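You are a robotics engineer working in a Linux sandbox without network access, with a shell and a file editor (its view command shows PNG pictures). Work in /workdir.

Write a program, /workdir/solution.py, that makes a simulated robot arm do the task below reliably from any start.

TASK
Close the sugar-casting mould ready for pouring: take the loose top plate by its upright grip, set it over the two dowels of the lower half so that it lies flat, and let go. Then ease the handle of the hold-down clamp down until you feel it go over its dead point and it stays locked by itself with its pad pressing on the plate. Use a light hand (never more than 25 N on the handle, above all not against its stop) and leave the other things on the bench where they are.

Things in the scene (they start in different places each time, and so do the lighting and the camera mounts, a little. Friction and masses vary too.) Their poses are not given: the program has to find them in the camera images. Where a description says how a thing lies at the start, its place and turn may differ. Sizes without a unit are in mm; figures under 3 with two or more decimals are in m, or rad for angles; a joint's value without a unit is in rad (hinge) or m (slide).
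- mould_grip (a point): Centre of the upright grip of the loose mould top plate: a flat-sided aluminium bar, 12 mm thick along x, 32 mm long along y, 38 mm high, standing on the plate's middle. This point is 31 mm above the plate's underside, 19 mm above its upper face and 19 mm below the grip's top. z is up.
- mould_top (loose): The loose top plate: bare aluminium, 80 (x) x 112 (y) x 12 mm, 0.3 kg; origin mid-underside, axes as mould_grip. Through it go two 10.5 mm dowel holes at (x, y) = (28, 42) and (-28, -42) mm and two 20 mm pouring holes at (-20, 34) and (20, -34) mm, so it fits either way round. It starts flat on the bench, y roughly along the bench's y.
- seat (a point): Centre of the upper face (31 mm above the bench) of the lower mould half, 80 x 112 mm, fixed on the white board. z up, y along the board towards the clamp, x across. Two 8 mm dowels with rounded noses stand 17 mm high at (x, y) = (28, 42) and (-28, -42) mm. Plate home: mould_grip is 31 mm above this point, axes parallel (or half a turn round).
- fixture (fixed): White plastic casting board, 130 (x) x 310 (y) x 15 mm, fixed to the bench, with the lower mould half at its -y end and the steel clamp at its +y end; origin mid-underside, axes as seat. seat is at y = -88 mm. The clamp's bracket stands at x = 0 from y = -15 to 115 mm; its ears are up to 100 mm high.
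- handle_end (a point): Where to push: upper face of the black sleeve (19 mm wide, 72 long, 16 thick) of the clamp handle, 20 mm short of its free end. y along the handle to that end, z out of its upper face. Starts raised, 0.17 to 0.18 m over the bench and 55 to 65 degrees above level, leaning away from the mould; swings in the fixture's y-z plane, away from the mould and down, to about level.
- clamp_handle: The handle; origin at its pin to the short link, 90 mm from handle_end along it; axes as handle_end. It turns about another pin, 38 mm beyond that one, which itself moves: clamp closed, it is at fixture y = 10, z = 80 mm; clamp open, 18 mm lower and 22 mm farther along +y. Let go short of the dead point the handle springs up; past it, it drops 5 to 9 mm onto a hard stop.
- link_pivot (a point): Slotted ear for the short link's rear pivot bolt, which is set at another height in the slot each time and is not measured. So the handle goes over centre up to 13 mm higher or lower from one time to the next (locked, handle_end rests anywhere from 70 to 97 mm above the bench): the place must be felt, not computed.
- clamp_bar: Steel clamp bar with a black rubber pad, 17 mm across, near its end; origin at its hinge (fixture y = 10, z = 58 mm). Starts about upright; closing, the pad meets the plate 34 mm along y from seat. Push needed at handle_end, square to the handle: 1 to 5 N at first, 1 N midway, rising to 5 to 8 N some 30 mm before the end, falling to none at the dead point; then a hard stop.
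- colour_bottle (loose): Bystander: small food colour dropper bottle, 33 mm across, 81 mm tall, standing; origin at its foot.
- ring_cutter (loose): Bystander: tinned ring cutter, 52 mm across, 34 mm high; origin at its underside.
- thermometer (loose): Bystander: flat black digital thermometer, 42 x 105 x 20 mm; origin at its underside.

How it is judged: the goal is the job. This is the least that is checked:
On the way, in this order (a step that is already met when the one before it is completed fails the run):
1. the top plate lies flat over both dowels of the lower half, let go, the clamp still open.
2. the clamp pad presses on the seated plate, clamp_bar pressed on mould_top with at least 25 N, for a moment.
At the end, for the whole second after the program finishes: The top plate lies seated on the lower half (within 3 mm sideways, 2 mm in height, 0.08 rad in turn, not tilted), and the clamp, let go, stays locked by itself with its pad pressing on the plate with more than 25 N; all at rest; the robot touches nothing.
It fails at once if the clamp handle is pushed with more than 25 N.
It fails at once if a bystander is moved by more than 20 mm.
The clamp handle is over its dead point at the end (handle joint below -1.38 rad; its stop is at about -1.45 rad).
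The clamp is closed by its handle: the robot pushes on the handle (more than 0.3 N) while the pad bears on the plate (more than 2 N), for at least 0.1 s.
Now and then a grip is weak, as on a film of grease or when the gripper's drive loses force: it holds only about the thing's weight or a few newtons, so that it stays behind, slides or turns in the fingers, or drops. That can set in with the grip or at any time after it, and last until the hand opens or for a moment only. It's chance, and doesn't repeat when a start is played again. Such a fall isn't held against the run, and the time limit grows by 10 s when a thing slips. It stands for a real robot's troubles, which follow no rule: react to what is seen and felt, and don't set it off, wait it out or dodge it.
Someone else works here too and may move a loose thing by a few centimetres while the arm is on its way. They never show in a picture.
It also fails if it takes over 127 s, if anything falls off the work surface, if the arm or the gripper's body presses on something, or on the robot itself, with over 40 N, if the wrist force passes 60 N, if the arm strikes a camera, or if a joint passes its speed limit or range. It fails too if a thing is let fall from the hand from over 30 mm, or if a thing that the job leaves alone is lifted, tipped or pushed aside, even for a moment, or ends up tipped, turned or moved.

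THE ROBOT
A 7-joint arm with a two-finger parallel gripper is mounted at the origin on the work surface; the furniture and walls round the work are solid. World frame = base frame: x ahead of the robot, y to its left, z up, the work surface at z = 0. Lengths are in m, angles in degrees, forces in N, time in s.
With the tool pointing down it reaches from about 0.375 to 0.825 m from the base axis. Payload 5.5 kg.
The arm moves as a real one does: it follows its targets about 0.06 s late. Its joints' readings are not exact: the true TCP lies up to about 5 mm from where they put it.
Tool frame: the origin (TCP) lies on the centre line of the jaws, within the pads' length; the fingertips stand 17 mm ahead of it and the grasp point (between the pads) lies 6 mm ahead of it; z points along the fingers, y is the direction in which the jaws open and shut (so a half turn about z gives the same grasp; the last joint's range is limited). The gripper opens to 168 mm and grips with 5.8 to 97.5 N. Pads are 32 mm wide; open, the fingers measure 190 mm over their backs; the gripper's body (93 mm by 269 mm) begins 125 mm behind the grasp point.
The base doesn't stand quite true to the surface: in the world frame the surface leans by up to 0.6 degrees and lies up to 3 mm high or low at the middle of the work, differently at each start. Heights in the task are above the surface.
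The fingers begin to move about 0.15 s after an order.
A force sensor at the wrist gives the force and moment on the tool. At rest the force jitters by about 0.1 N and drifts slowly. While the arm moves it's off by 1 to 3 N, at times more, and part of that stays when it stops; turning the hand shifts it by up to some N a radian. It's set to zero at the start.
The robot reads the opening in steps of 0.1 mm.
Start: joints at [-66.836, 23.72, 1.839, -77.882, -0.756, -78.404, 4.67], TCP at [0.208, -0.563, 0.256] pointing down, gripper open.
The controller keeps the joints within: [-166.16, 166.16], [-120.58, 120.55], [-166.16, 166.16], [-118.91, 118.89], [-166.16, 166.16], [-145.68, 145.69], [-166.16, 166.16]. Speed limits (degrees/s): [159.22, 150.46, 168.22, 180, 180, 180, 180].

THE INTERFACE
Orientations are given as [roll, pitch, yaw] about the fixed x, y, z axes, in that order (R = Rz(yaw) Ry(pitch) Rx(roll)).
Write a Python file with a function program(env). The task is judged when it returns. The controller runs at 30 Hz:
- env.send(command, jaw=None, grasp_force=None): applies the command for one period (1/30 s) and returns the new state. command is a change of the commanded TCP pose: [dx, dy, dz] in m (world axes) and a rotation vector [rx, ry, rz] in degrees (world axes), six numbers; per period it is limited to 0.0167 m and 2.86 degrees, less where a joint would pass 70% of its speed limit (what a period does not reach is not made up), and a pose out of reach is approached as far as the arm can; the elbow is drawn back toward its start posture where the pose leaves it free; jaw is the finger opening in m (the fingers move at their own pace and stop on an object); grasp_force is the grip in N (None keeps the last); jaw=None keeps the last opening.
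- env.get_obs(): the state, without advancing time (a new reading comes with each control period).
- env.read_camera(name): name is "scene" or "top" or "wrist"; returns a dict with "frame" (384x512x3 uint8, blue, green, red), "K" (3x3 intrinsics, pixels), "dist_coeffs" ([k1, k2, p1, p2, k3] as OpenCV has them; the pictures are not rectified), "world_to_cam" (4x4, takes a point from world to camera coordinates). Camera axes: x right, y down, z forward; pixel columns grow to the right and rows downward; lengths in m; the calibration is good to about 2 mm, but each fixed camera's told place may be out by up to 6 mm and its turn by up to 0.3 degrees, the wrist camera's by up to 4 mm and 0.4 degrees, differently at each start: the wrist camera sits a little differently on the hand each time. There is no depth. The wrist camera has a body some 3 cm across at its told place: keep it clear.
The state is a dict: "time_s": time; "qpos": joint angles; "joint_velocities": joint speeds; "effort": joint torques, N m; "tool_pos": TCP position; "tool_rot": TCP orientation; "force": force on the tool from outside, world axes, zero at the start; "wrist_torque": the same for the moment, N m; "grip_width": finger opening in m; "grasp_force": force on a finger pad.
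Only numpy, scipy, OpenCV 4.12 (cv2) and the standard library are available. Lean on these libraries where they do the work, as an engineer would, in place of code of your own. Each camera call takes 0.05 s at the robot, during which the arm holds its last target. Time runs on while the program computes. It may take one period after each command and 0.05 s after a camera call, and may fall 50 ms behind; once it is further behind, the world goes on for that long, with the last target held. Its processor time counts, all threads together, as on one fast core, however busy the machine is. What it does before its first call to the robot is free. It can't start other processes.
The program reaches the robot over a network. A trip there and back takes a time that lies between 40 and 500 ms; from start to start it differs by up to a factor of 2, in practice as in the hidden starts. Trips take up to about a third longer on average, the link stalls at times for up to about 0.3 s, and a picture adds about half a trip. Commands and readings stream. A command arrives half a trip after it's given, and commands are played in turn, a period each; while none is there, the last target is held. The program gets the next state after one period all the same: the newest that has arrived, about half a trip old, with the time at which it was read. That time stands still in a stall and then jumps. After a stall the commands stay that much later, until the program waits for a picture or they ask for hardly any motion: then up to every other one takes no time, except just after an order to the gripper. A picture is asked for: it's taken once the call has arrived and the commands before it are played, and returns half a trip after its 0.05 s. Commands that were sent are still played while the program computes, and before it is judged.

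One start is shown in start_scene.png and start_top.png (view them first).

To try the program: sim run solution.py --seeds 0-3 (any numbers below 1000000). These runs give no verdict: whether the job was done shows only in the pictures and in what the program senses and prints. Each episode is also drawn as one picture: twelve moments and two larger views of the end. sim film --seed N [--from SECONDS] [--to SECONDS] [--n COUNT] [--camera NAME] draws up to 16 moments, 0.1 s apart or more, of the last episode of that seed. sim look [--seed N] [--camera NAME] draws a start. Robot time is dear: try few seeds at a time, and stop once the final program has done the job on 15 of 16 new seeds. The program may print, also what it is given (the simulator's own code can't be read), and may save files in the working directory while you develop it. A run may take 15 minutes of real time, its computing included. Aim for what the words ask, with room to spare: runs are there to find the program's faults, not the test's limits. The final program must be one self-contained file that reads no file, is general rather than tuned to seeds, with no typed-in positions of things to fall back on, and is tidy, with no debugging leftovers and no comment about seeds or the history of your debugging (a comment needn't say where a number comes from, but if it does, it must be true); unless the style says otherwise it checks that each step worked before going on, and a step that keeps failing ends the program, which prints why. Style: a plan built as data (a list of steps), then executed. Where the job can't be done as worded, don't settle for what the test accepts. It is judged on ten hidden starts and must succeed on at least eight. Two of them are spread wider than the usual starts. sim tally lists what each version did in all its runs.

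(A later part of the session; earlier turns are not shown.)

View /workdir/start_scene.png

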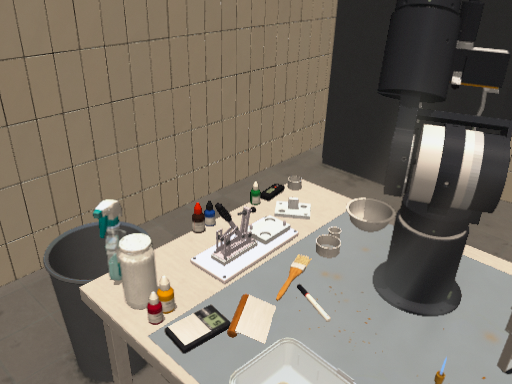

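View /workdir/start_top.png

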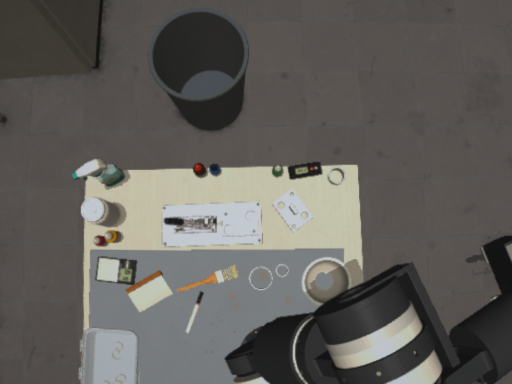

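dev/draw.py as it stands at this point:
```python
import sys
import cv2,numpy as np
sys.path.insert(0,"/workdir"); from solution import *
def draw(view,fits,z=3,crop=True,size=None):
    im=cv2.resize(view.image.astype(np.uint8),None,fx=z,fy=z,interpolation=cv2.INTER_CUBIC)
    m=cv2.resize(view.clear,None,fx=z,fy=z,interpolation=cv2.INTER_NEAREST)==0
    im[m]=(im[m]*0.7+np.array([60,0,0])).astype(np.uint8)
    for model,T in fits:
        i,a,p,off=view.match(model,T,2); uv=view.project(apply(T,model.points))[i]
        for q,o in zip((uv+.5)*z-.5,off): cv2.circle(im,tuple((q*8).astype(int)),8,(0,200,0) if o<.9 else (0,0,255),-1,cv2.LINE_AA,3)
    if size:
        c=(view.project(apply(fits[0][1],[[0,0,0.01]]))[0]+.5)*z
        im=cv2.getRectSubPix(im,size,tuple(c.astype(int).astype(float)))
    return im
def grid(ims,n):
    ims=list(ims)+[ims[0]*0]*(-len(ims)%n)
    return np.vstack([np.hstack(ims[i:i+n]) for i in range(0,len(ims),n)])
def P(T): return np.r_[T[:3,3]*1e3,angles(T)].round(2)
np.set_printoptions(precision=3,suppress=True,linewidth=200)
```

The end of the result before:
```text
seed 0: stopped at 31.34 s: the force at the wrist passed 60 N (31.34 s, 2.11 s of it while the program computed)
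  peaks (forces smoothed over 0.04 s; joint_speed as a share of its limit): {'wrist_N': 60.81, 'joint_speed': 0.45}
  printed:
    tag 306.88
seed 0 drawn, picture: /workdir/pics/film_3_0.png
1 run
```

```bash
cd /workdir; python3 dev/show.py 306.88
```

View /workdir/m.png

View /workdir/m2.png

```text
find_fixture     True     0.0   0.0 F [454.3  258.62 -13.99   0.     0.   -16.9 ] P  H  
find_plate       True     0.0   0.0 F [454.3  258.62 -13.99   0.     0.   -16.9 ] P [ 422.56 -145.55   -2.87    0.      0.     16.65] H  
measure_fixture  True     0.0   6.2 F [446.68 261.78  -3.27   1.15  -0.23 -16.94] P [ 422.56 -145.55   -2.87    0.      0.     16.65] H  
measure_plate    True     6.2   8.9 F [446.68 261.78  -3.27   1.15  -0.23 -16.94] P [ 421.82 -139.51    1.62    0.01   -0.09   16.64] H  
reach_for_plate  True     8.9  11.5 F [446.68 261.78  -3.27   1.15  -0.23 -16.94] P [ 418.97 -139.48    1.06   -0.2    -0.14   16.55] H  
grasp_plate      True    11.5  14.7 F [446.68 261.78  -3.27   1.15  -0.23 -16.94] P [ 418.97 -139.48    1.06   -0.2    -0.14   16.55] H [ 0.05 -0.1  -0.57 -0.15 -0.19  0.24] 
lift_plate       True    14.7  17.3 F [446.68 261.78  -3.27   1.15  -0.23 -16.94] P [ 418.97 -139.48    1.06   -0.2    -0.14   16.55] H [ 0.   -0.11 -0.84 -0.12 -0.23  0.26] 
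carry_plate      True    17.3  20.0 F [446.68 261.78  -3.27   1.15  -0.23 -16.94] P [ 418.97 -139.48    1.06   -0.2    -0.14   16.55] H [-0.22  0.03  0.03 -0.08 -0.28  0.44] 
line_up          True    20.0  27.3 F [448.59 261.54  -0.68   0.85  -0.24 -16.77] P [ 418.97 -139.48    1.06   -0.2    -0.14   16.55] H [-0.57 -0.4   0.03 -0.22 -0.68  1.72] ('gap', array([ 0.12,  0.13, 23.72, -1.13, -0.44,  0.05]))
seat_plate       True    27.3  31.1 F [448.59 261.54  -0.68   0.85  -0.24 -16.77] P [ 418.97 -139.48    1.06   -0.2    -0.14   16.55] H [-0.57 -0.4   0.03 -0.22 -0.68  1.72] ('gap', array([-0.15, -0.66,  5.09, -1.14, -0.44,  0.02]))
release_plate    False   31.1  31.2 F [448.59 261.54  -0.68   0.85  -0.24 -16.77] P [ 418.97 -139.48    1.06   -0.2    -0.14   16.55] H [-0.57 -0.4   0.03 -0.22 -0.68  1.72] 
1 find_fixture F [454.3  258.62 -13.99   0.45   0.6  -16.9 ] [(0.91, 0.85), (0.42, 0.16), (0.36, 0.03)]
2 find_plate P [ 422.56 -145.55   -2.87    0.07    0.47   16.65] [(0.99, 1.0), (0.51, 0.17), (0.28, 0.17), (0.23, 0.35), (0.26, 0.12), (0.25, 0.17)]
3 measure_fixture F [446.68 261.78  -3.27   1.15  -0.23 -16.94] [(0.76, 0.93)]
4 measure_plate P [ 421.82 -139.51    1.62    0.01   -0.09   16.64] [(0.86, 1.0), (0.23, 0.06)]
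5 reach_for_plate P [ 418.97 -139.48    1.06   -0.2    -0.14   16.55] [(0.9, 0.94)]
6 grasp_plate P [ 418.51 -139.74    0.81   -0.19   -0.17   16.79] [(0.98, 0.96), (0.98, 0.96), (0.96, 0.92)]
7 lift_plate P [ 419.16 -140.13   20.84   -0.19   -0.24   16.78] [(0.99, 0.96), (0.99, 0.96), (0.98, 0.96)]
8 carry_plate P [411.23 146.8   90.75  -0.18  -0.28 -16.77] [(0.75, 0.5), (0.72, 0.46), (0.75, 0.62)]
9 line_up P [420.94 174.66  52.42  -0.19  -0.33 -17.26] [(0.68, 0.67), (0.71, 0.79), (0.75, 0.46)]
9 line_up F [448.75 261.41  -0.65   0.99  -0.24 -16.83] [(0.93, 0.85)]
10 line_up P [422.45 177.67  50.75  -0.32  -0.46 -15.66] [(0.62, 0.88), (0.66, 0.83), (0.79, 0.71)]
10 line_up F [448.67 261.36  -0.49   0.97  -0.23 -16.82] [(0.9, 0.77)]
11 line_up P [422.39 174.79  51.08  -0.34  -0.47 -18.68] [(0.66, 0.75), (0.67, 0.71), (0.64, 0.54)]
11 line_up F [448.77 261.42  -0.45   0.95  -0.23 -16.81] [(0.96, 0.94)]
12 line_up P [422.82 178.04  55.59  -0.21  -0.7  -14.56] [(0.65, 0.75), (0.72, 0.79), (0.77, 0.62)]
12 line_up F [448.59 261.54  -0.68   0.85  -0.24 -16.77] [(0.97, 0.96)]
```

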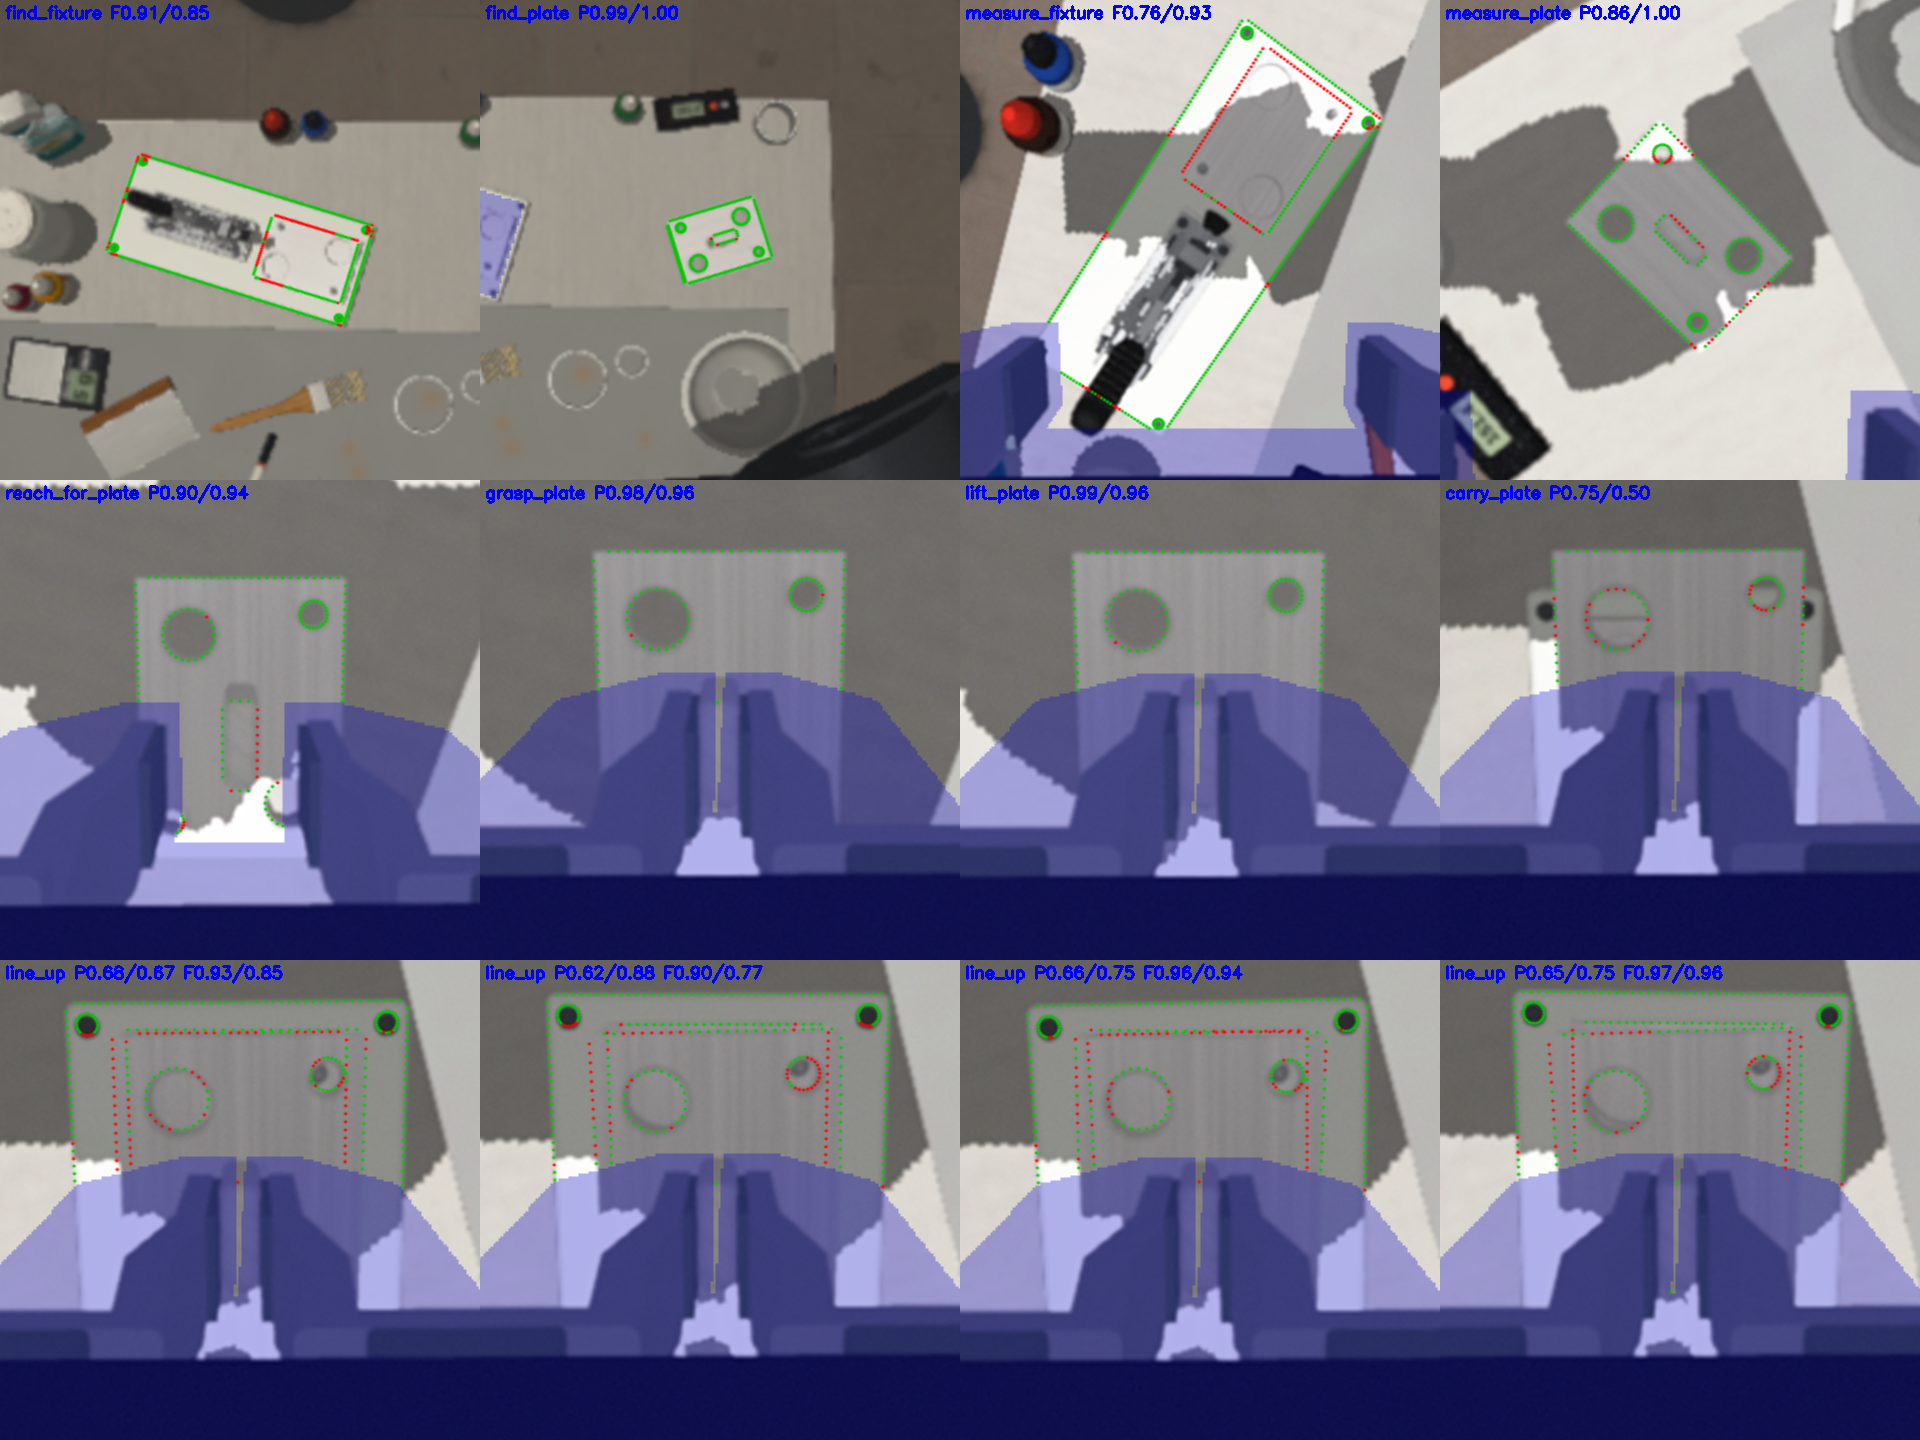

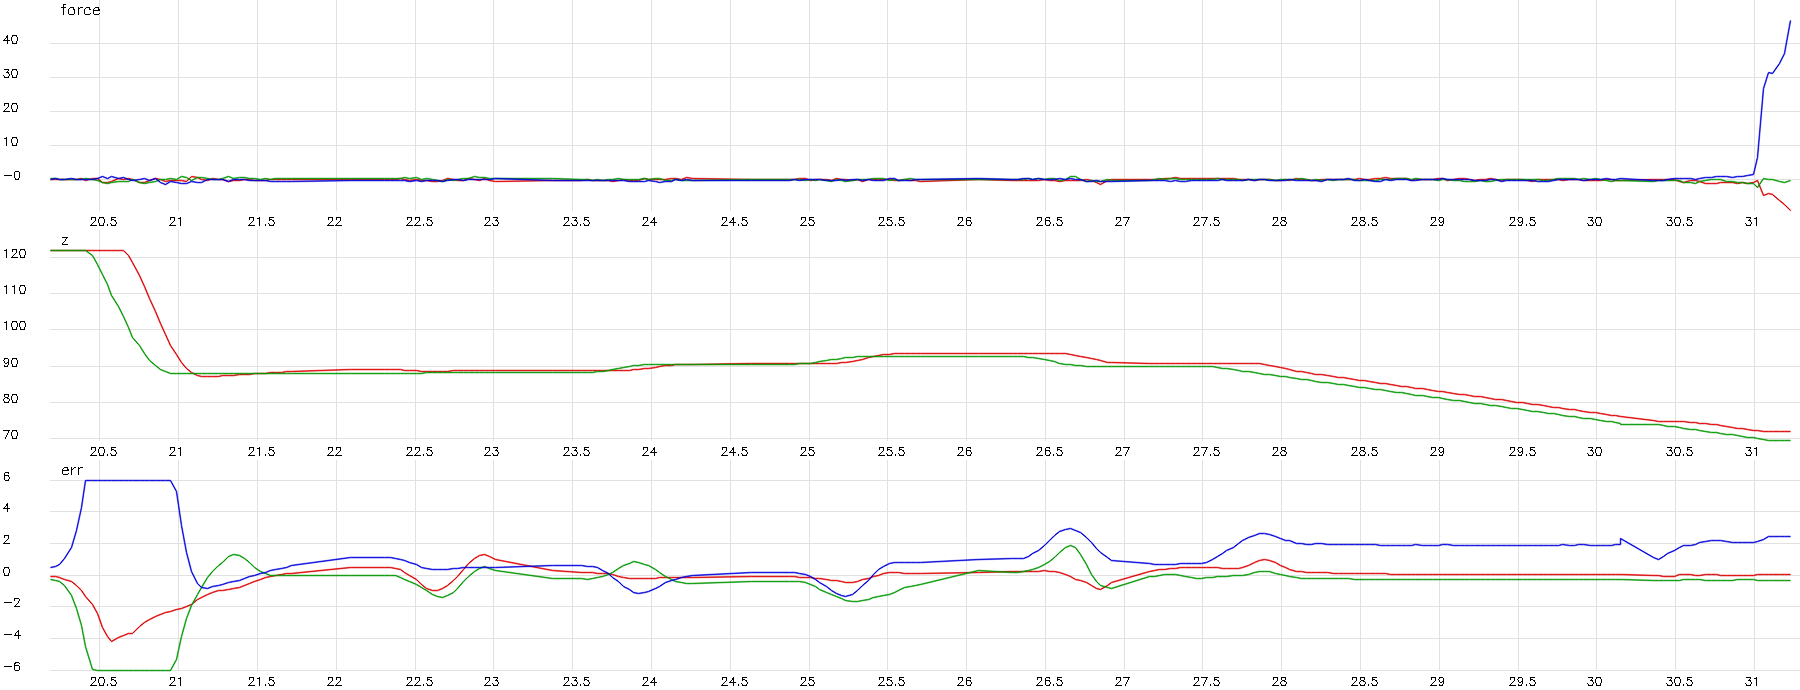

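```bash
cd /workdir; sim film --seed 0 --from 27 --to 31.3 --n 4; cat > dev/t6.py <<'E'
import sys; sys.path.insert(0,'dev')
from draw import *
import pickle
D=pickle.load(open('data/306.88.pkl','rb'))
for l in D['log'][-36:]: print(l[2]['time_s'],l[2]['tool_pos']*1e3,l[1][2,3]*1e3,l[2]['force'],l[2]['wrist_torque'],l[2]['grasp_force'],l[2]['grip_width'])
F=[m[4] for m in D['marks'] if m[0]=='line_up'][0]
ims=[]
for i,z in((12,15),(8,15)):
    v=View(D['pics'][i][2]); im=v.rectify(v.image,F@shift(0,-135,z),(1500,600),.0001).astype(np.uint8)
    im=cv2.convertScaleAbs(im,alpha=3,beta=-230)
    for x in(-65,-57,57,65): cv2.line(im,(750+x*10,0),(750+x*10,600),(0,0,255))
    for y in(-155,-147): cv2.line(im,(0,300+(y+135)*10),(1500,300+(y+135)*10),(0,0,255))
    ims.append(im)
cv2.imwrite('m.png',np.vstack(ims))
E
python3 dev/t6.py; ls -t pics | head -2
```

View /workdir/m.png

View /workdir/pics/film_3_0.png

```text
picture: /workdir/pics/part_0_0.png
30.0583 [423.223 176.55   76.701] 74.82825613335307 [ 4.892 -2.992 -3.494] [-0.136 -0.1    0.027] 44.99066948890686 0.011872
30.0917 [423.221 176.552  76.502] 74.62825613335305 [ 4.889 -3.163 -3.664] [-0.135 -0.086  0.027] 44.9907660484314 0.011872
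30.1167 [423.217 176.55   76.35 ] 74.42825613335305 [ 4.781 -3.071 -3.549] [-0.127 -0.085  0.033] 44.992021322250366 0.011872
30.15 [423.218 176.55   76.151] 74.22825613335304 [ 4.628 -3.087 -3.301] [-0.139 -0.084  0.038] 44.9921840429306 0.011872
30.15 [423.218 176.55   76.151] 74.02825613335304 [ 4.628 -3.087 -3.301] [-0.139 -0.084  0.038] 44.9921840429306 0.011872
30.15 [423.218 176.55   76.151] 73.82825613335304 [ 4.628 -3.087 -3.301] [-0.139 -0.084  0.038] 44.9921840429306 0.011872
30.15 [423.218 176.55   76.151] 73.82825613335304 [ 4.628 -3.087 -3.301] [-0.139 -0.084  0.038] 44.9921840429306 0.011872
30.15 [423.218 176.55   76.151] 73.82825613335304 [ 4.628 -3.087 -3.301] [-0.139 -0.084  0.038] 44.9921840429306 0.011872
30.15 [423.218 176.55   76.151] 73.82825613335304 [ 4.628 -3.087 -3.301] [-0.139 -0.084  0.038] 44.9921840429306 0.011872
30.3583 [423.177 176.521  74.926] 73.82825613335304 [ 4.865 -3.188 -3.947] [-0.156 -0.08   0.047] 44.991105794906616 0.011872
30.3917 [423.15  176.502  74.826] 73.82825613335304 [ 5.049 -3.034 -4.012] [-0.141 -0.106  0.037] 44.992207288742065 0.011872
30.425 [423.144 176.498  74.794] 73.62825613335302 [ 5.094 -2.868 -3.856] [-0.138 -0.103  0.038] 44.9917870759964 0.011872
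30.45 [423.148 176.503  74.796] 73.42825613335302 [ 5.002 -3.029 -3.627] [-0.132 -0.094  0.044] 44.99144732952118 0.011872
30.4917 [423.147 176.504  74.797] 73.22825613335301 [ 5.087 -2.888 -3.493] [-0.134 -0.099  0.04 ] 44.99134182929993 0.011872
30.525 [423.235 176.541  74.772] 73.02825613335301 [ 4.476 -3.128 -3.256] [-0.151  0.115  0.076] 44.993287324905396 0.011872
30.55 [423.27  176.566  74.695] 72.82825613335301 [ 4.156 -3.571 -3.261] [-0.168  0.167  0.088] 44.99372899532318 0.011872
30.5917 [423.239 176.592  74.498] 72.62825613335299 [ 4.856 -3.489 -3.393] [-0.305 -0.016  0.101] 44.99306380748749 0.011872
30.625 [423.211 176.577  74.373] 72.42825613335299 [ 4.599 -3.815 -3.517] [-0.311 -0.048  0.081] 44.99225199222565 0.011872
30.65 [423.21  176.554  74.299] 72.22825613335299 [ 4.56  -3.241 -3.345] [-0.232  0.033  0.08 ] 44.99277412891388 0.011872
30.6917 [423.239 176.529  74.151] 72.02825613335298 [ 3.861 -2.956 -2.977] [-0.088  0.197  0.103] 44.99475181102753 0.011872
30.725 [423.223 176.511  73.978] 71.82825613335298 [ 3.696 -2.777 -3.026] [-0.072  0.225  0.111] 44.99444603919983 0.011872
30.7583 [423.214 176.512  73.776] 71.62825613335296 [ 3.721 -2.809 -2.824] [-0.11   0.195  0.098] 44.99460697174072 0.011872
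30.7833 [423.205 176.523  73.613] 71.42825613335296 [ 4.048 -2.709 -2.902] [-0.149  0.165  0.103] 44.99429225921631 0.011872
30.825 [423.192 176.529  73.331] 71.22825613335296 [ 4.204 -3.267 -2.877] [-0.198  0.122  0.103] 44.99381482601166 0.011872
30.8583 [423.191 176.541  73.11 ] 71.02825613335295 [ 4.117 -3.313 -2.968] [-0.249  0.099  0.1  ] 44.99378442764282 0.011872
30.8917 [423.185 176.545  72.89 ] 70.82825613335295 [ 3.933 -3.61  -2.809] [-0.283  0.101  0.108] 44.99353229999542 0.011872
30.925 [423.183 176.547  72.679] 70.62825613335293 [ 4.005 -3.686 -2.701] [-0.281  0.114  0.111] 44.99415993690491 0.011872
30.9583 [423.178 176.545  72.472] 70.42825613335293 [ 3.806 -3.809 -2.612] [-0.289  0.13   0.107] 44.99383091926575 0.011872
30.9917 [423.176 176.542  72.269] 70.22825613335293 [ 4.006 -3.823 -2.329] [-0.361  0.097  0.121] 44.99427616596222 0.011872
31.0167 [423.226 176.52   72.155] 70.02825613335293 [ 4.708 -5.162  2.692] [-0.536  0.095  0.137] 45.01094698905945 0.011872
31.0583 [423.266 176.486  72.074] 69.82825613335292 [ 0.438 -2.444 23.128] [0.236 1.361 0.119] 45.04218399524689 0.011872
31.0917 [423.264 176.489  72.069] 69.6282561333529 [ 0.759 -2.758 27.802] [0.148 1.309 0.13 ] 45.04128098487854 0.011872
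31.1167 [423.261 176.489  72.067] 69.6282561333529 [ 0.663 -2.553 27.631] [0.214 1.314 0.135] 45.04212141036987 0.011872
31.1583 [423.266 176.496  72.067] 69.6282561333529 [-1.304 -3.178 30.489] [-0.043  1.858  0.134] 45.04112899303436 0.011872
31.1917 [423.273 176.495  72.061] 69.6282561333529 [-2.483 -3.65  33.407] [-0.125  2.182  0.127] 45.04055678844452 0.011872
31.225 [423.268 176.484  72.045] 69.6282561333529 [-3.969 -2.962 43.293] [0.028 2.604 0.131] 45.03999888896942 0.011872
part_0_0.png
film_3_0.png
```

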